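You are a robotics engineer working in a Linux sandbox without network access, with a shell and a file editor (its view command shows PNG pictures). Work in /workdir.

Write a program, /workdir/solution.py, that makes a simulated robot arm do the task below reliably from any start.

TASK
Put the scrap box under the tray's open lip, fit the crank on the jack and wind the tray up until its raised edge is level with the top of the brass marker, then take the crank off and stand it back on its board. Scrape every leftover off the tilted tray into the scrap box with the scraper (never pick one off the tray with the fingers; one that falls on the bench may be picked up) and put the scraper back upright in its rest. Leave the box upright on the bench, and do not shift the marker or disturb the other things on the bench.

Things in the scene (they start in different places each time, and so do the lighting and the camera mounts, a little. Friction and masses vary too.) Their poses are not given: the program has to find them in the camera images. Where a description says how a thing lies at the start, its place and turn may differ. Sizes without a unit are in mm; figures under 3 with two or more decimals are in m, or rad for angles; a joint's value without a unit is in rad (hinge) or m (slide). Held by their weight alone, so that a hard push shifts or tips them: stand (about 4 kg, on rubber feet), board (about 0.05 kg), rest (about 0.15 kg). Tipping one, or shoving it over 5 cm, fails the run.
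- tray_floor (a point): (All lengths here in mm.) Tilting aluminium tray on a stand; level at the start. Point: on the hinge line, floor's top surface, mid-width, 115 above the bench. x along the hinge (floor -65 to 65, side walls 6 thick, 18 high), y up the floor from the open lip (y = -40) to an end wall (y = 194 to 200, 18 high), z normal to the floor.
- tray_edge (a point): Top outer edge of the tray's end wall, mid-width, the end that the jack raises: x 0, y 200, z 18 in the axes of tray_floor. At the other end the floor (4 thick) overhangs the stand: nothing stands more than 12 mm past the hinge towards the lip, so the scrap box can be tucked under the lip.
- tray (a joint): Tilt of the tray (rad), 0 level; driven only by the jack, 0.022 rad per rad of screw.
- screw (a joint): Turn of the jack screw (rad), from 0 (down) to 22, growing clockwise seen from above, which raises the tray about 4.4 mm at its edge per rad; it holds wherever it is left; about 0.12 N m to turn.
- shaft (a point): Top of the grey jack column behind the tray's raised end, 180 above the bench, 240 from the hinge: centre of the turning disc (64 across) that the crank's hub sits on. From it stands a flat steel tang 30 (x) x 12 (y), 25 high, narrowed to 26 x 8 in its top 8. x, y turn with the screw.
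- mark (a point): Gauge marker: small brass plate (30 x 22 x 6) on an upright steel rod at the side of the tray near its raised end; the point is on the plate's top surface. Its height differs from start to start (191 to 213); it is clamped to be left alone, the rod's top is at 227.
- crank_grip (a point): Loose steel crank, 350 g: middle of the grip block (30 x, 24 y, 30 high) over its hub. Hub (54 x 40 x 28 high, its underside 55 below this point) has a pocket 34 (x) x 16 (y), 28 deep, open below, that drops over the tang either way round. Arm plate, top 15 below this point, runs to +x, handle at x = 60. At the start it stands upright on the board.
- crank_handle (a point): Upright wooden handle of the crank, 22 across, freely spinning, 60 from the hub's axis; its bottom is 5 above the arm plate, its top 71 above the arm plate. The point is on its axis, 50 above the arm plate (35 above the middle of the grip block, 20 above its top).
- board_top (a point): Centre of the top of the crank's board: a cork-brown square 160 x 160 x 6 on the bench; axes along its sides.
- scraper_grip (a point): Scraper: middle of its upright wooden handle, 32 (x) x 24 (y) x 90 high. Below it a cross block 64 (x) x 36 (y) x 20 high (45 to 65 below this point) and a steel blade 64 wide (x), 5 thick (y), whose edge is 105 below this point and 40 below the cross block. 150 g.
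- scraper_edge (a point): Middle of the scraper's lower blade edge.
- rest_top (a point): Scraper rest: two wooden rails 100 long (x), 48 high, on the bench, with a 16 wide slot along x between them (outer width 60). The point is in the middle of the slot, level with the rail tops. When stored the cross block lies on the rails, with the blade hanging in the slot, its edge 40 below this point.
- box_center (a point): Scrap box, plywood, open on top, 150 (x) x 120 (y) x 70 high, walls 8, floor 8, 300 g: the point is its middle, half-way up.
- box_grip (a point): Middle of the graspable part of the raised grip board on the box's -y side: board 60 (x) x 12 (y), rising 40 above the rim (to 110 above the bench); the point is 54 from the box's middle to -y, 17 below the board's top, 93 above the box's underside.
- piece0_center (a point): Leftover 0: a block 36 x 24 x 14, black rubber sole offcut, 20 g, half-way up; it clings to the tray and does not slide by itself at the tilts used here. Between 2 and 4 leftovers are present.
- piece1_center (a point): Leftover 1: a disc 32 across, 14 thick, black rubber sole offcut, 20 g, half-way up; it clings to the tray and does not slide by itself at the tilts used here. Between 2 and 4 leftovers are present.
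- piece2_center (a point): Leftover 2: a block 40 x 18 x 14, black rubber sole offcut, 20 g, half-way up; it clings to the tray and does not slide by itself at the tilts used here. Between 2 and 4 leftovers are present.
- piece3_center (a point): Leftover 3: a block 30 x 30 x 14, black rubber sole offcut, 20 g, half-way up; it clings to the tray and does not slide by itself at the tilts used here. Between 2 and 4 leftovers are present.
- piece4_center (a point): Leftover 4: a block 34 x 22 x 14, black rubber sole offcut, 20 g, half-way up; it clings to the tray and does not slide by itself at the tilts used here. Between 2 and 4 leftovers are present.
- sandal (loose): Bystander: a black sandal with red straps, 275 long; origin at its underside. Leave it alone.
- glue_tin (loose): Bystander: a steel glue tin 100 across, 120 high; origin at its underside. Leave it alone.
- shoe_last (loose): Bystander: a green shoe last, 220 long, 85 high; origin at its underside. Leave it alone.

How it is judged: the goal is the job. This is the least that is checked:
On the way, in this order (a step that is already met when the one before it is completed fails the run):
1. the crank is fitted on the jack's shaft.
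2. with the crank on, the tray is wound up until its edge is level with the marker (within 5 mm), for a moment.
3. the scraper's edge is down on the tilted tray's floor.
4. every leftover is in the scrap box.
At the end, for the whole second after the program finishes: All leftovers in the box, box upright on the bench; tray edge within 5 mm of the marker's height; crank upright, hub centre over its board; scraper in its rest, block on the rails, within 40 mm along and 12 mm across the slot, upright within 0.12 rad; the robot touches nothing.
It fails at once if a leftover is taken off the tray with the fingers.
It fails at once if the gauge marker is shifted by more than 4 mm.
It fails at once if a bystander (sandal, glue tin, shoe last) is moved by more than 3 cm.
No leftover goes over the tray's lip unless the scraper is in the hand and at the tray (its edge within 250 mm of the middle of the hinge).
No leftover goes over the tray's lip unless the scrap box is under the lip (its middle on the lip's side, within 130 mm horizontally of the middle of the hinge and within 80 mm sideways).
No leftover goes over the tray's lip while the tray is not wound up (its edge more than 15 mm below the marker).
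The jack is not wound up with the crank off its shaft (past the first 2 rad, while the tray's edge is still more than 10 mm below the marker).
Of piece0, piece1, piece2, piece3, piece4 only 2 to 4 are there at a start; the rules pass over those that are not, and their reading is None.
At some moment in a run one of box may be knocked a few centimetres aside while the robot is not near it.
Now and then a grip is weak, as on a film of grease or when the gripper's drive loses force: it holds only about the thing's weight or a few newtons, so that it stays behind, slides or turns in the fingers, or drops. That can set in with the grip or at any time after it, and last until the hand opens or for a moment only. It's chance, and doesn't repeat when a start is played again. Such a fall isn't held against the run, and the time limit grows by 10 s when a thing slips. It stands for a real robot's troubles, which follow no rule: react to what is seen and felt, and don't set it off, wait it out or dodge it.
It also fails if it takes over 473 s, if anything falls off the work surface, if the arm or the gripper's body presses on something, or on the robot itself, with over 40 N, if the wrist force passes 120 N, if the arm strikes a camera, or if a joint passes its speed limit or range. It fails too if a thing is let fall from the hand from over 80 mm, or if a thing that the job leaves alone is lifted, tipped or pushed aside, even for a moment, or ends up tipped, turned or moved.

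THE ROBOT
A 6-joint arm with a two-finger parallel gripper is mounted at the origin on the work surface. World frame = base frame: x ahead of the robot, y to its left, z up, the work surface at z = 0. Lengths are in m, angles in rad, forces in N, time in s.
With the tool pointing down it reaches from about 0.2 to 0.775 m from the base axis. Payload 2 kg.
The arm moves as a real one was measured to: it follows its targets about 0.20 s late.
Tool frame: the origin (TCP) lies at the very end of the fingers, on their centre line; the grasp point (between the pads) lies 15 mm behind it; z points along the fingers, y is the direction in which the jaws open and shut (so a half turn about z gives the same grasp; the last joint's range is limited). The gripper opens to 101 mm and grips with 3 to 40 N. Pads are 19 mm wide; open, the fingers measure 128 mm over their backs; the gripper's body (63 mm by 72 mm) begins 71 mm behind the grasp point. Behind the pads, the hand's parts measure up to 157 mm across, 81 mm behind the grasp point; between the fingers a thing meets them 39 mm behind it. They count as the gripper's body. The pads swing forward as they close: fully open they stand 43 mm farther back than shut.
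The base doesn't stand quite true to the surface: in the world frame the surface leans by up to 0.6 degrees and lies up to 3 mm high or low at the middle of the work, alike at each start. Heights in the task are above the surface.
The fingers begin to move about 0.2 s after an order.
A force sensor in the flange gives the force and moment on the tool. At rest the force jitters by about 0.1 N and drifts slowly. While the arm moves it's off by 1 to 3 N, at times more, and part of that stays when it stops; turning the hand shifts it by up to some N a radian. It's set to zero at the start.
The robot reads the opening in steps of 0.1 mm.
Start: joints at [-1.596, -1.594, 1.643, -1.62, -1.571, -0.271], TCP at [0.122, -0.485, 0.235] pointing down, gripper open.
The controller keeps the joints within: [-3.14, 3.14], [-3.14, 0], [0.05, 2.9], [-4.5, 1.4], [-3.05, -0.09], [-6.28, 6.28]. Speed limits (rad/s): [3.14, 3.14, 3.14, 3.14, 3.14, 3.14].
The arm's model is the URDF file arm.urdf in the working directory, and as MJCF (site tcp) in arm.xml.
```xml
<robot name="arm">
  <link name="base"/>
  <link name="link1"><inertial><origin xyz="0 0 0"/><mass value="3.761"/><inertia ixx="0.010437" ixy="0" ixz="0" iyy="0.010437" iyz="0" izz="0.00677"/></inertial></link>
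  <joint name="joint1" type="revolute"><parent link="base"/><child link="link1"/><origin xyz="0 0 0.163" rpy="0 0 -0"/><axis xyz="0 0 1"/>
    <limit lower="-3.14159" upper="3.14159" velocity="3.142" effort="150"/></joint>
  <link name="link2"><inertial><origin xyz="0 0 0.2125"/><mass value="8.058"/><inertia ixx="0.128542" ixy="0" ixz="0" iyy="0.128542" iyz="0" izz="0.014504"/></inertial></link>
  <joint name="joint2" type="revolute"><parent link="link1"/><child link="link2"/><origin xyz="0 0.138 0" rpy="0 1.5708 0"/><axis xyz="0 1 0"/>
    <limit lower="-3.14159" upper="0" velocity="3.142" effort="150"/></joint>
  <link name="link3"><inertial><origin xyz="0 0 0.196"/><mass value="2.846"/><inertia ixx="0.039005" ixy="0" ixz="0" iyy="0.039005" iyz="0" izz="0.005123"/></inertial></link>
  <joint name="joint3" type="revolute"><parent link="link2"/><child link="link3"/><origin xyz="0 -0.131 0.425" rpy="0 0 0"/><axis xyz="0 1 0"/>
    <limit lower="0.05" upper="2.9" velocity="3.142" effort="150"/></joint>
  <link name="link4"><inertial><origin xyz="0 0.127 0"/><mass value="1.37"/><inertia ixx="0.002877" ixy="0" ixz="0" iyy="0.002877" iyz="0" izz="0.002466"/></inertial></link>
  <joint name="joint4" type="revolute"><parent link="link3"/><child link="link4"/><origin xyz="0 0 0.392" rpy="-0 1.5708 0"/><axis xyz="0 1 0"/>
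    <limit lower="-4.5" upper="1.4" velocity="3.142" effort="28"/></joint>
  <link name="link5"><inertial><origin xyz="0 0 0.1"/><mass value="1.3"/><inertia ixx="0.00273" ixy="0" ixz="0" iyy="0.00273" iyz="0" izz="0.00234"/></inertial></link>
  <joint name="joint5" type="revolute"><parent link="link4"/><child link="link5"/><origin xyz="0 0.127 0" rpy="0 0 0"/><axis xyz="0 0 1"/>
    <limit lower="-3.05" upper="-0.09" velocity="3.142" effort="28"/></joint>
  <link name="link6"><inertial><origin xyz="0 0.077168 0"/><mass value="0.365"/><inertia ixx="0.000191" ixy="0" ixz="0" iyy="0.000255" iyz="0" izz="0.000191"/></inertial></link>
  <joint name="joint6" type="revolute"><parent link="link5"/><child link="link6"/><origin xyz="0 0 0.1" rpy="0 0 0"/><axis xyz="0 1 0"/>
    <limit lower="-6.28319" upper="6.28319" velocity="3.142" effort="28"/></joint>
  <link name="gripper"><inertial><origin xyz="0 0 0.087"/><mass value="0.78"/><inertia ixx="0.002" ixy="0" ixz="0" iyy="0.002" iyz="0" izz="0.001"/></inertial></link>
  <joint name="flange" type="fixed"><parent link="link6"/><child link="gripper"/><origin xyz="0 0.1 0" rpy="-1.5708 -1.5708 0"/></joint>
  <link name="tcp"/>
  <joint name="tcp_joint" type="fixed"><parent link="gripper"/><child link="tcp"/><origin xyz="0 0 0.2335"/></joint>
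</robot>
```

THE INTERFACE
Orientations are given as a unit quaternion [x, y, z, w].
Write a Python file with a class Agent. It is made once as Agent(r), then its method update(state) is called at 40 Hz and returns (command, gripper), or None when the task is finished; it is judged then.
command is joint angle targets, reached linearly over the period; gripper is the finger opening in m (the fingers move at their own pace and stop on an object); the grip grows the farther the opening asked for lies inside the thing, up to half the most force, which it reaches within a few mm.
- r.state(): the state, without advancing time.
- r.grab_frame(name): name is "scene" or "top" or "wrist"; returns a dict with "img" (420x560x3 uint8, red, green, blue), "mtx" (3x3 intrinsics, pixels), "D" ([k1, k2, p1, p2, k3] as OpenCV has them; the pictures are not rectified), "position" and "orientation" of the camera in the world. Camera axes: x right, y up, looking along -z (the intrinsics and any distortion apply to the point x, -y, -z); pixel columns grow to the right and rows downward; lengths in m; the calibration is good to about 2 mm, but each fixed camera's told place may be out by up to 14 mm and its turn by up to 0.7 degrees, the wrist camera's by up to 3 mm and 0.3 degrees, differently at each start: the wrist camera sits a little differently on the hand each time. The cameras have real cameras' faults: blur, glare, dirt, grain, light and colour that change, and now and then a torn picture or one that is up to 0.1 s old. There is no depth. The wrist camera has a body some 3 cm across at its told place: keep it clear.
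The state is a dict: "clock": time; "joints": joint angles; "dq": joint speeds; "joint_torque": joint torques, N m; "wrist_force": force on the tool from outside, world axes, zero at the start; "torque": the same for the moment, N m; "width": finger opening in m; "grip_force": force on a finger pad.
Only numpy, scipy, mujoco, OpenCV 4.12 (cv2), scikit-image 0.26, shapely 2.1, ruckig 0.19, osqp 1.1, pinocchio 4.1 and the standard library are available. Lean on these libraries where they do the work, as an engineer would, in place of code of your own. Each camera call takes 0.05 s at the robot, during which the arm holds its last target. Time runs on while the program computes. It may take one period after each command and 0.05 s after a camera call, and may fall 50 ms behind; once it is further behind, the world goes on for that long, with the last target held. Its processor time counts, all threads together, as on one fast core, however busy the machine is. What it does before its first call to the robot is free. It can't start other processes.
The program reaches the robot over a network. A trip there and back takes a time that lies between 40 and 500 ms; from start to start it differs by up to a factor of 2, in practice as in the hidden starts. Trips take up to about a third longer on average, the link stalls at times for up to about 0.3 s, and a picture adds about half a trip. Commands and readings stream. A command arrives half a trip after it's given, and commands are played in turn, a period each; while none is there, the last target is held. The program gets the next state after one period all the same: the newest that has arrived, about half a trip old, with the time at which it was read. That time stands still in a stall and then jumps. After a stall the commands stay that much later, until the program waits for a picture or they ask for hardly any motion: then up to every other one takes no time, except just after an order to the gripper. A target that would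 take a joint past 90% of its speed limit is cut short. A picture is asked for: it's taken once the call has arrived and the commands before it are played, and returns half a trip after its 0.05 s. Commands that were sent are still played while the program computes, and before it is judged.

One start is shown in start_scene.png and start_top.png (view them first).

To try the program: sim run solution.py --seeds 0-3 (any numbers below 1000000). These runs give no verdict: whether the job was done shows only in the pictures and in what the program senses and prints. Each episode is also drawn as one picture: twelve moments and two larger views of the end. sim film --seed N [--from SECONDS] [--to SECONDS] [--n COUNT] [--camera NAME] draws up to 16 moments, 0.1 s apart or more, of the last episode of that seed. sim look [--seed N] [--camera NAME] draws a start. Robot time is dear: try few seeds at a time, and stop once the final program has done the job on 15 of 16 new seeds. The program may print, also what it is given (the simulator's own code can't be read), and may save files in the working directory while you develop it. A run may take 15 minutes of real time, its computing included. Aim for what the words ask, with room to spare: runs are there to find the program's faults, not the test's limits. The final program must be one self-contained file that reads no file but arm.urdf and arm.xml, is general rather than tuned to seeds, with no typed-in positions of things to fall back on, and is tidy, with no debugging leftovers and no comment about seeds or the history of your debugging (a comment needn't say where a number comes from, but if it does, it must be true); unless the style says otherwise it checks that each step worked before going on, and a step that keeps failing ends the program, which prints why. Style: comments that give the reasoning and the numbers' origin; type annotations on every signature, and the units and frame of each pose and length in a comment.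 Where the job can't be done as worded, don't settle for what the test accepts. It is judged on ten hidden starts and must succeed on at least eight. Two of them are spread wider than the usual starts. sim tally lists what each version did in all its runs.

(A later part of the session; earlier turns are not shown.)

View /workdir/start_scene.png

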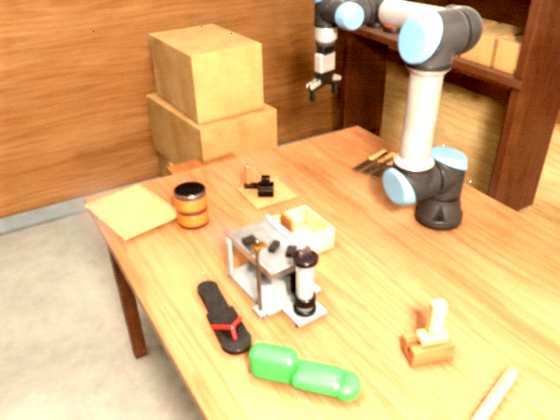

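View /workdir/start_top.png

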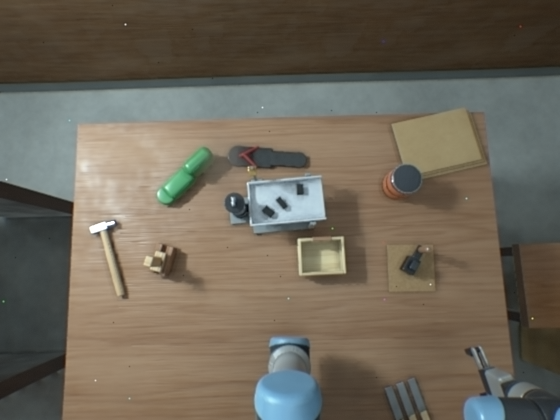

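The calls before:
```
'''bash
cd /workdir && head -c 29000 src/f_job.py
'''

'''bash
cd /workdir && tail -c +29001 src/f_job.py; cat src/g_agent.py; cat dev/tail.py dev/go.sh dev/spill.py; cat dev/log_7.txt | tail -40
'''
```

```text
# ---------------------------------------------------------------------------- the job

HINGE = pose((0, 0, 115 * MM))  # the level tray in the stand's frame
SHAFT = pose((0, 240 * MM, 180 * MM))  # in the stand's frame
TRAY_EDGE = np.array([0, 200, 18]) * MM  # in the tray's frame
TILT_PER_TURN = 0.022  # rad of tray per rad of screw
CRANK_RADIUS = 60 * MM
HANDLE_GRIP = grip_at((60, 0, 92), 22)  # the fingertips pass 9 mm above the grip block
IN_SLOT = pose((0, 0, 8 * MM))  # the stored scraper in the rest's frame
# The box under the lip, in the stand's frame: 6 mm clear of the stand, which reaches y = -12 mm.
BOX_PLACE = pose((0, -78 * MM, 0))
# The middle of the blade's edge (m, tray's frame).
SIDE_LANE = 29 * MM  # x: its end passes 4 mm from a side wall, and the two side lanes overlap
STROKE_START = 187 * MM  # y: its back 4.5 mm from the end wall
STROKE_PAUSE = 42 * MM  # y: the box is in view, and two leftovers in a row are still short of the lip
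STROKE_END = -36 * MM  # y: still on the floor, with no room left in front of it
HOVER = 20 * MM  # z: over the 14 mm leftovers, yet so low that a slipping scraper stays in the fingers
MOST_STROKES = 8
LAST_STROKE_AT = 415.0  # s: leaves time for the stroke and for putting the scraper away within 473


class Job(Handler):
    """The task's steps. Each can be begun again from wherever a setback has left things."""

    def __init__(self, arm: Arm) -> None:
        super().__init__(arm)
        self.overview_views: list[View] = []
        self.last_views: list[View] = []  # of tray and box, if nothing has been touched since
        self.crank_home: Pose | None = None  # where it stood on its board
        self.lanes = [SIDE_LANE, -SIDE_LANE]  # m, tray's x: strokes still to be made
        self.aimed_at: list[Array] = []  # m, tray's frame: dark patches that a stroke was aimed at
        self.strokes = 0
        self.blade_felt = False  # whether the floor has been touched with this grip
        self.alarm_ratio = 1.3  # see box_has_stayed

    def run(self) -> Step:
        for step in (self.survey, self.measure_stand, self.place_box, self.raise_tray,
                     self.stow_crank, self.clear_tray, self.gather_strays):
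            yield from self.persist(step)
            self.say(f"{step.__name__.replace('_', ' ')}: done")
        yield from self.arm.settle()

    # ------------------------------------------------------------------------ setbacks

    def persist(self, step: Callable[[], Step]) -> Step:
        """Carry out a step, putting things in order and starting over after each setback."""
        for attempt in range(6):
            try:
                if attempt:
                    yield from self.recover()
                return (yield from step())
            except Setback as setback:
                self.say(f"setback: {setback}")
        raise Failure(f"'{step.__name__.replace('_', ' ')}' went wrong six times")

    def recover(self) -> Step:
        """Deal with whatever is in the hand. A weak grip may stay weak, so it is never trusted again."""
        arm, scene, name = self.arm, self.scene, self.held
        arm.held_width = None
        if name is None:
            if arm.opening < HANDLE_GRIP.width:
                yield from self.let_go()
            return
        yield from arm.wait(0.5)
        yield from arm.fingers_at_rest()
        if arm.state["width"] < arm.opening + 3 * MM:
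            self.say(f"the {name} has left the fingers")
            yield from self.let_go()
            if shift_between(self.picked_from, scene.world(name))[0] < 0.06:  # likely never came along
                scene.put(name, self.picked_from)
            else:
                self.lost.add(name)
            return
        arm.held_width = arm.state["width"]
        if name in ("box", "leftover") or self.see_load((yield from arm.picture())) == "unseen":
            return (yield from self.lay_down())
        where = scene.world(name, arm.hand)
        distance, angle = shift_between(self.picked_from, where)
        if distance < 10 * MM and angle < 0.12:  # it has stayed behind
            yield from self.let_go()
        elif name == "scraper" and self.is_over_tray(12 * MM):
            yield from self.regrip_on_tray()
        else:
            yield from self.put_away()

    def lay_down(self) -> Step:
        """Lower a load that hangs in some unknown way onto the bench."""
        arm, name = self.arm, self.held
        if self.scene.world(name, arm.hand)[2, 3] > 0.06:
            yield from self.go_aside()
        where = self.scene.world(name, arm.hand)[:3, 3]
        yield from arm.feel(raised(arm.hand, self.bench_height(where) - where[2]), 0.012, 4.0)
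        yield from self.let_go()
        if name != "box":
            self.lost.add(name)

    # ------------------------------------------------------------------------ measuring

    def survey(self) -> Step:
        self.overview_views = yield from self.overview()
        self.find_all(self.overview_views)

    def find_all(self, views: Sequence[View]) -> None:
        """Find everything roughly: the plainest things first, so that they rule out their places."""
        scene = self.scene = Scene()
        if (last := scene.green_thing(views)) is not None:
            scene.put("last", last)
        for layout in ({"stand": pose(), "tray": HINGE, "base": pose()}, {"box": pose()}, {"tin": pose()},
                       {"crank": pose((0, 0, 6 * MM))}, {"rest": pose(), "scraper": IN_SLOT}):
            name, *parts = layout
            places = scene.candidates(views, [layout], pose(), WORK_AREA, 10)
            for part in parts:
                scene.put(part, layout[part], name)
            free = {name: ON_BENCH} | ({"scraper": ALONG_SLOT} if name == "rest" else {})
            starts = [layout | {name: place[name]} for place in places]
            if not starts or scene.choose(views, starts, free) < 0.8 * SEEN:  # less, from this far off
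                raise Setback(f"the {name} was not found")
        scene.put("scraper", scene.world("scraper"))
        scene.put("tang", SHAFT, "stand")

    def stand_view(self, side: int, pitch: float, y: float = 0.19, distance: float = 0.29) -> Step:
        """A picture over the tray at y (m, stand's frame), from side quarter turns past its +x side."""
        stand = self.scene.world("stand")
        point = apply(stand, (0.03, y, 0.19))
        return (yield from self.look(point, distance, yaw_of(stand) + side * np.pi / 2, pitch))

    def measure_stand(self) -> Step:
        """Measure stand, tang and marker from four sides, which also shows how the camera sits."""
        scene, views = self.scene, []
        for side, pitch in ((1, 0.3), (2, 0.3), (3, 0.3), (4, 0.0)):  # leaning out would be out of reach
            views.append((yield from self.stand_view(side, pitch)))
        stand = scene.fit(views + self.overview_views, {"stand": STAND_FREE, "mount": MOUNT_FREE},
                          also=["tray", "tang"])
        turns = [{"tang": SHAFT @ pose(rotvec=(0, 0, a))} for a in np.arange(-15, 15) * np.pi / 30]
        tang = scene.choose(views, turns, {"tang": (0, 0, 0, 0, 0, 0.1)}, 3)
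        # The plate (mm, stand's frame) is just outside a side wall, at a height between 191 and 213.
        scene.put("marker", pose(), "stand")
        starts = [{"marker": pose(np.array([x, 175, z]) * MM)} for x in (87, -87) for z in range(186, 220, 3)]
        marker = scene.choose(views, starts, {"marker": (0.004, 0.004, 0.004, 0, 0, 0)}, 5)
        x, y, z = scene.local["marker"][:3, 3]
        scene.put("marker_rod", pose((x + np.sign(x) * 5 * MM, y, 0)), "stand")
        if min(stand, tang, marker) < SEEN:
            raise Setback("the stand, its tang or the marker does not show clearly")
        self.say(f"the marker is {z / MM:.1f} mm high")

    # ------------------------------------------------------------------------ carrying

    def asides(self, hand: Pose) -> list[list[Pose]]:
        """For a load at a tool pose over the stand: pairs of poses beside it, low and at that height.

        Loads cross the bench low and rise only there, so that a dropped one has not far to fall
        and is unlikely to hit the tray.
        """
        stand, load = self.scene.world("stand"), self.scene.world(self.held, hand)[:3, 3]
        robots_side, along = np.sign(inv(stand)[0, 3]), apply(inv(stand), load)[1]
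        pairs = []
        for x, y in product((0.17, 0.22), (0, -0.07, 0.07, -0.14)):  # m, stand's frame
            low = pose(apply(stand, (robots_side * x, along + y, 0.03)) - load) @ hand
            pairs.append([low, raised(low, max(0.0, hand[2, 3] - low[2, 3]))])
        still, width = self.scene.standing(), self.arm.held_width or self.arm.opening
        return [pair for pair in pairs
                if all(self.gap(p, width, still) > 18 * MM and self.arm.reaches(p) for p in pair)][:3]

    def bring_over(self, hand: Pose) -> Step:
        """Carry the load from the bench to a tool pose over the stand."""
        yield from self.travel([*([*pair, hand] for pair in self.asides(hand)), [hand]])

    def go_aside(self) -> Step:
        """Carry the load from over the stand to low beside it."""
        if pairs := self.asides(self.arm.hand):
            yield from self.travel([[low] for low, _ in pairs])

    def homes(self) -> tuple[list[Pose], float]:
        """The poses in which the held tool may be put away, and the height (m) to arrive above them."""
        if self.held == "crank":
            homes, above = [self.crank_home @ pose(rotvec=(0, 0, k * np.pi / 4)) for k in range(8)], 24 * MM
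        else:
            homes, above = [self.scene.world("rest") @ IN_SLOT @ turn for turn in (pose(), HALF_TURN)], 62 * MM
        still = self.scene.standing()
        homes = [home for home in homes if self.arm.reaches(self.hand_for(home))
                 and self.gap(raised(self.hand_for(home), above), self.grip.opening, still) > 8 * MM]
        if not homes:
            raise Failure(f"there is no room to put the {self.held} away")
        return sorted(homes, key=lambda home: self.spin_to(self.hand_for(home))), above

    def put_away(self) -> Step:
        """Stand the held crank on its board, or the held scraper in its rest."""
        arm, scene, name = self.arm, self.scene, self.held
        if clearance({name: scene.world(name, arm.hand)}, scene.standing()) < 3 * MM:
            yield from arm.move(raised(arm.hand, 45 * MM), 0.06, 0.3)  # off the tang, out of the slot
        if scene.world(name, arm.hand)[2, 3] > 0.11:
            yield from self.go_aside()
        homes, above = self.homes()
        yield from self.travel([[raised(self.hand_for(home), above)] for home in homes[:3]])
        home = min(homes, key=lambda h: self.spin_to(self.hand_for(h)))
        # The slot clears the blade by 5.5 mm either way, hence steps of 6 mm across it.
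        for across in (0, 6 * MM, -6 * MM):
            place = home @ pose((0, across, 0))
            if self.see_load((yield from arm.picture())) == "slipped":
                yield from arm.move(raised(self.hand_for(place), above), 0.1, 0.4)
            if name == "scraper":
                yield from arm.move(raised(self.hand_for(place), 46 * MM), 0.08, 0.4)
                if (yield from arm.feel(raised(self.hand_for(place), 33 * MM), 0.008, 3.0)):
                    self.say("the blade met a rail")
                    yield from arm.move(raised(self.hand_for(place), 52 * MM), 0.08, 0.4)
                    continue
            return (yield from self.set_down(place))
        yield from self.lay_down()
        raise Setback("the blade did not find the slot")

    def fetch(self, name: str) -> Step:
        """Grip a located tool the way it is worked with, standing it up first if it lies over."""
        for _ in range(3):
            yield from self.take(name)
            if any(self.grip is grip for grip in GRIPS[name][0]):
                return
            yield from self.put_away()
            yield from self.locate(name)
        raise Failure(f"the {name} would not stand up")

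    # ------------------------------------------------------------------------ box

    def place_box(self) -> Step:
        """Slide the box in under the lip from the side, unless it is there."""
        scene, lift = self.scene, 15 * MM  # clears the crank's board, and passes under the tilted lip
        place = scene.world("stand") @ BOX_PLACE
        for _ in range(4):
            yield from self.locate("box")
            off = inv(place) @ scene.world("box")
            # Farther in is as good, since the stand stops it; a turn counts by how far it moves the ends.
            if max(abs(off[0, 3]), -off[1, 3], abs(yaw_of(off)) * 75 * MM) < 5 * MM:
                return
            yield from self.take("box")
            yield from self.lift(lift)
            inside = self.hand_for(raised(place, lift))
            entries = [(0, -8), (-70, -12), (0, -45), (-120, -12), (-50, -45), (-170, -12)]  # mm from there
            yield from self.travel([[self.hand_for(place @ pose((x * MM, y * MM, lift))), inside]
                                    for x, y in entries])
            yield from self.set_down(place)
        raise Failure("the box would not stay under the lip")

    # ------------------------------------------------------------------------ crank

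    def crank_is_fitted(self) -> bool:
        off = inv(self.scene.world("stand") @ SHAFT) @ self.scene.world("crank")
        return bool(np.linalg.norm(off[:3, 3]) < 7 * MM and lean_of(off) < 0.1)

    def fit_crank(self) -> Step:
        """Lower the located crank's pocket over the tang, feeling a little way around if need be."""
        arm, scene = self.arm, self.scene
        yield from self.fetch("crank")
        tang = min((scene.world("tang") @ turn for turn in (pose(), HALF_TURN)),
                   key=lambda seat: self.spin_to(self.hand_for(seat)))
        yield from self.lift(16 * MM)
        yield from self.bring_over(raised(self.hand_for(tang), 45 * MM))
        # The pocket clears the tang's tip by 4 mm and its shoulder by 2 mm, hence steps of 2.5 mm.
        for x, y in ((0, 0), (2.5, 0), (-2.5, 0), (0, 2.5), (0, -2.5)):
            yield from self.check_grip()
            seat = tang @ pose((x * MM, y * MM, 0))
            yield from arm.move(raised(self.hand_for(seat), 29 * MM), 0.08, 0.4)
            if not (yield from arm.feel(raised(self.hand_for(seat), 11 * MM), 0.008, 4.5)):
                return (yield from self.set_down(seat))
            self.say("the hub met the tang")
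            yield from arm.move(raised(self.hand_for(seat), 36 * MM), 0.05, 0.4)
        raise Setback("the pocket did not find the tang")

    def see_crank_on_shaft(self, views: Sequence[View]) -> bool:
        """Look for the crank at any turn, seated or riding on the tang; otherwise it is lost."""
        scene, believed = self.scene, self.scene.world("crank")
        shaft = scene.world("stand") @ SHAFT
        starts = [{"crank": shaft @ pose((0, 0, z), (0, 0, a))}
                  for a in np.arange(90) * np.pi / 45 for z in (0, 20 * MM)]
        if scene.choose(views, starts, {"crank": (0.003, 0.003, 0.003, 0, 0, 0.1)}, 6) < SEEN:
            scene.put("crank", believed)
            self.lost.add("crank")
            return False
        return self.crank_is_fitted()

    def shortfall(self) -> float:
        """How far (m) the tray's edge is below the marker's top."""
        return self.scene.local["marker"][2, 3] - apply(self.scene.local["tray"], TRAY_EDGE)[2]

    def measure_tilt(self, views: Sequence[View]) -> None:
        tilts = [{"tray": HINGE @ pose(rotvec=(a, 0, 0))} for a in np.arange(0, 0.5, 0.008)]
        if self.scene.choose(views, tilts, {"tray": (0, 0, 0, 0.02, 0, 0)}, 5) < SEEN:
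            raise Setback("the tray's tilt does not show clearly")
        self.say(f"the tray's edge is {-self.shortfall() / MM:+.1f} mm from the marker's height")

    def wind(self) -> Step:
        """Lead the handle round the shaft by the turn that the tray's edge still needs."""
        arm, scene = self.arm, self.scene
        rise = scene.local["marker"][2, 3] - HINGE[2, 3]
        tilt = np.arcsin(rise / np.linalg.norm(TRAY_EDGE)) - np.arctan2(TRAY_EDGE[2], TRAY_EDGE[1])
        turn = (tilt - turn_of(scene.local["tray"])[0]) / TILT_PER_TURN  # rad, clockwise
        turn += np.sign(turn) * 0.14  # the pocket's play: a 30 x 12 mm tang turns that far in 16 mm
        shaft, start = scene.world("stand") @ SHAFT, scene.world("crank") @ HANDLE_GRIP.hand
        yield from self.close_at(start, HANDLE_GRIP, "crank's handle")
        # The hand keeps its heading, since the handle spins; so the force sensor keeps its offset.
        rest, (x, y, z) = arm.state["wrist_force"], apply(inv(shaft), start[:3, 3])
        scene.local["tray"] = HINGE @ pose(rotvec=(tilt, 0, 0))  # until it is measured
        for share in progress(1.2 / abs(turn), 1.5 / abs(turn)):
            # Over the first radian, centre the hub in its play and ease off the disc: the pads swing
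            # forward as they shut, which presses the crank down.
            eased, angle = min(1.0, share * abs(turn)), np.arctan2(y, x) - share * turn
            radius = np.hypot(x, y) + eased * (CRANK_RADIUS - np.hypot(x, y))
            hand = start.copy()
            hand[:3, 3] = apply(shaft, (radius * np.cos(angle), radius * np.sin(angle), z + eased * 0.6 * MM))
            scene.put("crank", shaft @ pose(rotvec=(0, 0, angle)))
            yield from arm.tick(hand)
            if np.linalg.norm((arm.state["wrist_force"] - rest)[:2]) > 14:  # winding takes about 4 N
                raise Setback("the crank jams")
        yield from arm.wait(0.4)
        yield from self.let_go()

    def raise_tray(self) -> Step:
        """Fit the crank and wind until the pictures show the edge level with the marker."""
        scene = self.scene
        for _ in range(6):
            if "crank" in self.lost or not self.crank_is_fitted():
                yield from self.locate("crank")
                if self.crank_home is None:
                    self.crank_home = scene.world("crank")
                if not self.crank_is_fitted():
                    yield from self.fit_crank()
            if turn_of(scene.local["tray"])[0] < 0.02:  # not yet wound: only the crank needs a look
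                crank = scene.world("crank")
                views = [(yield from self.look(apply(crank, (0.02, 0, 0.05)), 0.28, yaw_of(crank)))]
            else:
                views = [(yield from self.stand_view(2, 0.3, 0.18, 0.33)),
                         (yield from self.stand_view(3, 0.3, 0.18, 0.33))]
                self.measure_tilt(views)
            if not self.see_crank_on_shaft(views):
                self.say("the crank is not seated on the shaft")
                continue
            heading = yaw_of(inv(scene.world("stand")) @ scene.world("crank"))
            scene.local["tang"] = SHAFT @ pose(rotvec=(0, 0, heading))  # to within the pocket's play
            if abs(self.shortfall()) < 2 * MM:  # leaves 3 of the 5 mm for errors of measurement
                return
            yield from self.wind()
        raise Failure("the tray's edge would not come level with the marker")

    def stow_crank(self) -> Step:
        """Lift the crank off and stand it where it stood on its board."""
        arm = self.arm
        for _ in range(4):
            yield from self.locate("crank")
            off = inv(self.crank_home) @ self.scene.world("crank")
            if np.linalg.norm(off[:3, 3]) < 20 * MM and lean_of(off) < 0.1:
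                return
            fitted = self.crank_is_fitted()
            yield from self.take("crank")
            if fitted:
                if (yield from arm.feel(raised(arm.hand, 16 * MM), 0.02, 15.0)):
                    raise Setback("the crank sticks on the tang")
                yield from self.check_grip()
                yield from arm.move(raised(arm.hand, 28 * MM), 0.08, 0.4)
            yield from self.put_away()
        raise Failure("the crank would not stand on its board")

    # ------------------------------------------------------------------------ scraper

    def locate_scraper(self) -> Step:
        """Measure the scraper and, if it is in or near it, the rest; returns whether it is stored."""
        scene, rest = self.scene, self.scene.world("rest")
        views = yield from self.locate("scraper")
        if np.linalg.norm(scene.world("scraper")[:2, 3] - rest[:2, 3]) < 0.12:
            beneath = scene.world("scraper") @ inv(IN_SLOT)
            hints = [rest] + [beneath @ pose((x * MM, 0, 0)) for x in range(-12, 13, 6)]
            self.search(views, "rest", square_about(rest[:3, 3], 0.03), hints)
        off = inv(scene.world("rest") @ IN_SLOT) @ scene.world("scraper")
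        return bool(np.all(np.abs(off[:3, 3]) < np.array([25, 8, 6]) * MM) and lean_of(off) < 0.08)

    def blade(self) -> Array:
        """Where the held scraper's edge is (m, tray's frame)."""
        return apply(inv(self.scene.world("tray")), self.scene.world("scraper", self.arm.hand)[:3, 3])

    def is_over_tray(self, height: float) -> bool:
        """Whether the blade's edge is over the tray's floor, by less than height (m)."""
        x, y, z = self.blade()
        return bool(abs(x) < 50 * MM and -42 * MM < y < 194 * MM and -15 * MM < z < height)

    def blade_at(self, x: float, y: float, z: float) -> Pose:
        """Tool pose that holds the blade square to the tray, its edge at x, y, z (m, tray's frame).

        The camera goes on the tray's -x side: it sits off centre, and sees more of the box from there.
        """
        place = self.scene.world("tray") @ pose((x, y, z))
        hands = [self.hand_for(place @ turn) for turn in (pose(), HALF_TURN)]
        return min(hands, key=lambda hand: hand[:3, 0] @ place[:3, 0])

    def regrip_on_tray(self) -> Step:
        """Stand the slipped scraper on the floor, ease the fingers round it and grip it afresh."""
        arm, (x, y, _) = self.arm, self.blade()
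        x = np.clip(x, -SIDE_LANE, SIDE_LANE)
        yield from arm.move(self.blade_at(x, y, -2 * MM), 0.015, 0.2)
        yield from arm.open(self.grip.width + 9 * MM)
        self.scene.put("scraper", inv(self.grip.hand), "hand")
        self.blade_felt = False
        yield from arm.move(self.blade_at(x, y, 0), 0.08, 0.4)
        if not (yield from arm.close_on(self.grip.width, self.grip.slack)):
            raise Setback("the scraper could not be gripped afresh")
        yield from arm.move(self.blade_at(x, y, HOVER), 0.08, 0.4)
        yield from self.check_grip()

    def touch_floor(self, x: float, y: float) -> Step:
        """Set the blade lightly on the floor at x, y (m, tray's frame).

        The contact also tells how far the blade stands out of the fingers, so later contacts with
        the same grip can start nearer and go slower.
        """
        arm, scene = self.arm, self.scene
        start, speed = (2 * MM, 0.002) if self.blade_felt else (5 * MM, 0.003)
        yield from arm.move(self.blade_at(x, y, start), 0.06, 0.4)
        if not (yield from arm.feel(self.blade_at(x, y, -7 * MM), speed, 2.0, rest_on=True)):
            raise Setback("the blade does not meet the tray's floor")
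        scene.local["scraper"] = scene.local["scraper"] @ pose((0, 0, -self.blade()[2]))
        self.blade_felt = True

    def push(self, x: float, y: float) -> Step:
        """Slide the blade along the floor to x, y (m, tray's frame). Leftovers take under 1 N each."""
        if (yield from self.arm.feel(self.blade_at(x, y, 0), 0.05, 20.0)):
            yield from self.arm.move(self.arm.hand @ pose((0, 0, -HOVER)), 0.08, 0.4)
            raise Setback("the blade is held up on the tray")

    def stroke(self, lane: float) -> Step:
        """Scrape down one lane (m, tray's x); returns a picture from its end, or None if cut short."""
        arm = self.arm
        if self.is_over_tray(2 * HOVER):
            yield from arm.move(self.blade_at(lane, STROKE_START, HOVER), 0.25, 0.6)
        else:
            yield from self.bring_over(self.blade_at(lane, STROKE_START, 35 * MM))
        yield from self.check_grip()
        yield from self.touch_floor(lane, STROKE_START)
        yield from self.push(lane, STROKE_PAUSE)
        # The box may have been knocked, so it is checked just before the leftovers reach the lip.
        box = self.scene.world("box")
        for _ in range(2):
            self.scene.put("box", box)
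            if placed := self.box_has_stayed((yield from self.check_grip()), self.alarm_ratio):
                yield from self.push(lane, STROKE_END)
                yield from arm.move(self.blade_at(lane, -10 * MM, MM), 0.08, 0.4)  # back from the brink
                break
        yield from arm.move(self.blade_at(lane, self.blade()[1], HOVER), 0.08, 0.4)
        view = yield from self.check_grip()
        return view if placed else None

    def aim_next_stroke(self, views: Sequence[View]) -> None:
        """Add a stroke through the highest leftover that the pictures show on the tray, if any."""
        floor = (-54 * MM, 55 * MM, -36 * MM, 182 * MM)  # without the walls' dark feet
        spots = [patch[:3, 3] for patch in self.scene.dark_patches(views, self.scene.world("tray"), floor)]
        # What the blade has been through without moving it is a shadow.
        spots = [s for s in spots if all(np.linalg.norm(s - old) > 6 * MM for old in self.aimed_at)]
        if spots:
            self.say(f"{len(spots)} leftover(s) still on the tray")
            self.aimed_at.append(max(spots, key=lambda spot: spot[1]))
            self.lanes.append(float(np.clip(self.aimed_at[-1][0], -SIDE_LANE, SIDE_LANE)))

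    def stroke_is_due(self) -> bool:
        return bool(self.lanes) and self.strokes < MOST_STROKES and self.arm.state["clock"] < LAST_STROKE_AT

    def scrape(self) -> Step:
        """Sweep the whole floor in two lanes, since glare can hide a leftover, then wherever one shows."""
        while self.stroke_is_due():
            if (view := (yield from self.stroke(self.lanes[0]))) is None:
                self.say("the box seems to have been knocked out of place")
                self.alarm_ratio *= 1.4  # if it was not, the same sight must not stop the work again
                return
            self.strokes += 1
            del self.lanes[0]
            if not self.lanes:  # a second picture shows what the scraper hid in the first
                yield from self.arm.move(self.blade_at(0, 0.12, HOVER), 0.25, 0.6)
                self.aim_next_stroke([view, (yield from self.check_grip())])

    def tray_views(self) -> Step:
        """Two pictures that show the tray, the box and the bench around it."""
        return [(yield from self.stand_view(2, 0.0, 0.1, 0.33)), (yield from self.stand_view(2, 0.0, -0.06, 0.33))]

    def clear_tray(self) -> Step:
        """Scrape until the tray shows empty, with the scraper back in its rest."""
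        for _ in range(6):
            if self.stroke_is_due() and not self.held:
                yield from self.place_box()
                yield from self.locate_scraper()
                yield from self.fetch("scraper")
                self.blade_felt = False
                yield from self.lift(22 * MM)
                yield from self.arm.move(raised(self.arm.hand, 36 * MM), 0.1, 0.4)
            if self.held:
                yield from self.scrape()
                yield from self.put_away()
            if self.stroke_is_due():
                continue
            if not (yield from self.locate_scraper()):
                yield from self.take("scraper")
                yield from self.put_away()
                continue
            if self.lanes:
                break
            self.last_views = yield from self.tray_views()
            self.measure_tilt(self.last_views)
            self.aim_next_stroke(self.last_views)
            if not self.lanes:
                return
        raise Failure("the tray would not come clean, or the scraper would not stay in its rest")

    def gather_strays(self) -> Step:
        """Put any leftover that has missed the box into it, and check the finished job."""
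        scene, stand = self.scene, self.scene.world("stand")
        for _ in range(5):
            scene.local.pop("leftover", None)
            self.lost.discard("leftover")
            views, self.last_views = self.last_views or (yield from self.tray_views()), []
            box = scene.world("box")
            if self.search(views, "box", square_about(box[:3, 3], 0.07), [box]) < 0.8 * SEEN:
                raise Setback("the box does not show upright by the lip")
            for patch in scene.dark_patches(views, stand, (-0.16, 0.16, -0.24, -0.014)):
                scene.put("leftover", stand @ patch)
                if scene.greyness(views, "leftover") > 0.75:  # shadows on th
```

```text
e wood stay brown
                    break
            else:
                if abs(self.shortfall()) > 4 * MM:
                    raise Failure("the tray has not stayed level with the marker")
                return
            self.say("a leftover lies on the bench")
            yield from self.take("leftover")
            # Let go of with its underside 50 mm above the box's floor, clear of the lip and the grip board.
            drops = [self.hand_for(scene.world("box") @ pose((0, -10 * MM, 58 * MM), (0, 0, k * np.pi / 2)))
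                     for k in range(4)]
            yield from self.travel([[drop] for drop in sorted(drops, key=self.spin_to)])
            yield from self.arm.settle()
            yield from self.let_go()
        raise Failure("a leftover on the bench would not be picked up")


class Agent:
    def __init__(self, r: Any) -> None:
        cv2.setNumThreads(1)  # all threads' time counts, so more of them gain nothing
        self.arm = Arm(r)
        self.job = Job(self.arm)
        self.steps = self.job.run()

    def update(self, state: dict[str, Any]) -> tuple[Array, float] | None:
        """Joint targets (rad) and the finger opening (m); None when the job is over."""
        self.arm.state = state
        try:
            next(self.steps)
        except StopIteration:
            return None
        except Failure as failure:
            self.job.say(f"stopped: {failure}")
            return None
        return self.arm.joints, self.arm.opening


# ---- dev recorder
import pickle, copy, traceback, os
_Agent = Agent
class _Rec:
    def __init__(s, r, a): s.r, s.a = r, a
    def state(s): return s.r.state()
    def grab_frame(s, n):
        f = s.r.grab_frame(n); a = s.a
        if a.key is None: a.key = 'dev/rec/%s.pkl' % os.urandom(3).hex(); a.fh = open(a.key, 'wb'); print('REC', a.key)
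        st = s.r.state()
        a.dump(('frame', dict(f, cam=n, hand=a.arm.hand, width=st['width'], t=st['clock'], local=dict(a.job.scene.local), parent=dict(a.job.scene.parent))))
        return f
class Agent(_Agent):
    def __init__(s, r):
        s.key = None; s.log = []
        super().__init__(_Rec(r, s))
    def dump(s, x):
        pickle.dump(x, s.fh); s.fh.flush()
    def update(s, st):
        try: out = super().update(st)
        except Exception: print(traceback.format_exc()); out = None
        s.log.append(np.r_[st['clock'], st['joints'], st['wrist_force'], st['torque'], st['width'], st['grip_force'], s.arm.joints, s.arm.opening])
        if s.key and (out is None or len(s.log) >= 40):
            s.dump(('log', np.array(s.log))); s.log = []
            if out is None: s.dump(('end', dict(local=s.job.scene.local, parent=s.job.scene.parent)))
        return out


def show(T):
    return np.round(np.r_[T[:3, 3] * 1e3, np.degrees(turn_of(T))], 1).tolist()
_S = []
_choose = Scene.choose
def _c(s, *a, **k):
    r = _choose(s, *a, **k); _S.append(round(r, 2)); return r
Scene.choose = _c
def _wrap(name, fmt):
    f = getattr(Job, name)
    def g(s, *a, **k):
        del _S[:]; pre = dict(s.scene.local)
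        r = f(s, *a, **k); s.say('#' + name + ' ' + str(_S) + ' ' + fmt(s, a, r, pre)); return r
    setattr(Job, name, g)
_wrap('search', lambda s, a, r, pre: f"{a[1]} {show(s.scene.world(a[1]))}")
_wrap('find_all', lambda s, a, r, pre: str({n: show(s.scene.world(n))[:2] for n in ('stand', 'box', 'crank', 'rest', 'tin')}))
_wrap('see_load', lambda s, a, r, pre: f"{s.held} {r} " + (str(show(inv(pre[s.held]) @ s.scene.local[s.held])) if r != 'firm' else ''))
_wrap('see_crank_on_shaft', lambda s, a, r, pre: f"{r} {show(inv(s.scene.world('stand') @ SHAFT) @ s.scene.world('crank'))}")
_bhs = Job.box_has_stayed
def _b(s, *a):
    box = s.scene.world('box'); there = _choose(s.scene, [a[0]], [{"box": box}], {"box": (0.002, 0.002, 0, 0, 0, 0.02)}); s.scene.put('box', box)
    r = _bhs(s, *a); s.say(f'#stayed {r} there {there:.2f}'); return r
Job.box_has_stayed = _b
cd /workdir; sh dev/build.sh
for s in "$@"; do sim run dev/run.py --seeds $s > dev/log_$s.txt 2>&1 & done; wait


def _run(self):
    for step in (self.survey, self.measure_stand):
        yield from self.persist(step)
    arm = self.arm
    for name, rv in SPILLS:
        yield from self.persist(lambda: self.fetch(name))
        yield from arm.move(raised(arm.hand, .06), .1, .4)
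        w = self.scene.world(name, arm.hand)
        spot = pose((.40, np.sign(w[1, 3]) * .22 if abs(self.scene.world('box')[1, 3]) < .03 else -np.sign(self.scene.world('box')[1, 3]) * .15, 0.05), (0, 0, yaw_of(w))) @ pose(rotvec=rv)
        yield from self.go(self.hand_for(spot))
        yield from arm.settle()
        keep = arm.opening; arm.held_width = None; arm.opening = .07
        yield from arm.wait(1.0)
        arm.opening = keep; self.say('SPILLED ' + name)
        yield from arm.wait(0.5)
        def again():
            yield from self.recover()
            yield from self.fetch(name)
            yield from arm.move(raised(arm.hand, .06), .1, .4)
            yield from self.put_away()
        yield from self.persist(again)
Job.run = _run
    [104.3 s] #see_crank_on_shaft [0.58] True [-0.4, 0.2, 0.5, 0.0, -0.0, 29.7]
    [104.3 s] raise tray: done
    [110.0 s] #search [0.47, 0.47] crank [590.1, 228.7, 180.3, 0.0, 0.0, 25.2]
    [116.9 s] #see_load [0.41, 0.45] crank firm 
    [125.3 s] #see_load [0.44, 0.51] crank firm 
    [135.9 s] #search [0.58, 0.58] crank [408.0, -382.0, 7.7, 0.0, 0.0, 19.8]
    [135.9 s] stow crank: done
    [139.1 s] #search [0.52, 0.51] box [562.9, -88.9, 2.4, 0.0, 0.0, -5.6]
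    [144.8 s] #search [0.52, 0.51] scraper [487.1, 366.8, 7.5, 0.0, 0.0, 171.5]
    [144.8 s] #search [0.33, 0.32] rest [491.0, 362.5, -0.5, 0.0, 0.0, 173.4]
    [150.5 s] #see_load [0.52, 0.52] scraper firm 
    [159.1 s] #see_load [0.46, 0.46] scraper firm 
    [172.5 s] #see_load [0.37, 0.37] scraper firm 
    [172.5 s] #search [0.36, 0.36] box [562.6, -89.2, 2.4, 0.0, 0.0, -5.4]
    [172.5 s] #stayed True there 0.36
    [178.4 s] #see_load [0.44, 0.43] scraper firm 
    [181.3 s] #see_load [0.46, 0.47] scraper firm 
    [193.0 s] #see_load [0.44, 0.45] scraper firm 
    [193.0 s] #search [0.38, 0.37] box [561.9, -89.6, 2.4, 0.0, 0.0, -5.2]
    [193.0 s] #stayed True there 0.38
    [199.0 s] #see_load [0.45, 0.46] scraper firm 
    [201.6 s] #see_load [0.43, 0.44] scraper firm 
    [209.4 s] #see_load [0.5, 0.5] scraper firm 
    [224.2 s] #search [0.5, 0.5] scraper [490.8, 363.2, 7.5, 0.0, 0.0, 173.8]
    [224.2 s] #search [0.4, 0.4] rest [484.8, 365.5, -0.5, 0.0, 0.0, 171.8]
    [229.3 s] the tray's edge is -1.6 mm from the marker's height
    [229.3 s] clear tray: done
    [229.3 s] #search [0.55, 0.55] box [562.9, -88.8, 2.4, 0.0, 0.0, -5.4]
    [229.3 s] a leftover lies on the bench
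    [234.7 s] setback: the fingers did not close on the leftover
    [239.9 s] #search [0.55, 0.55] box [562.9, -88.8, 2.4, 0.0, 0.0, -5.4]
    [239.9 s] a leftover lies on the bench
    [245.2 s] setback: the fingers did not close on the leftover
    [250.5 s] #search [0.55, 0.55] box [562.9, -88.8, 2.4, 0.0, 0.0, -5.3]
    [250.5 s] a leftover lies on the bench
    [255.9 s] setback: the fingers did not close on the leftover
    [261.1 s] #search [0.55, 0.55] box [562.9, -88.8, 2.4, 0.0, 0.0, -5.4]
    [261.1 s] gather strays: done
seed 7 drawn, picture: /workdir/pics/film_28_7.png
1 run
```

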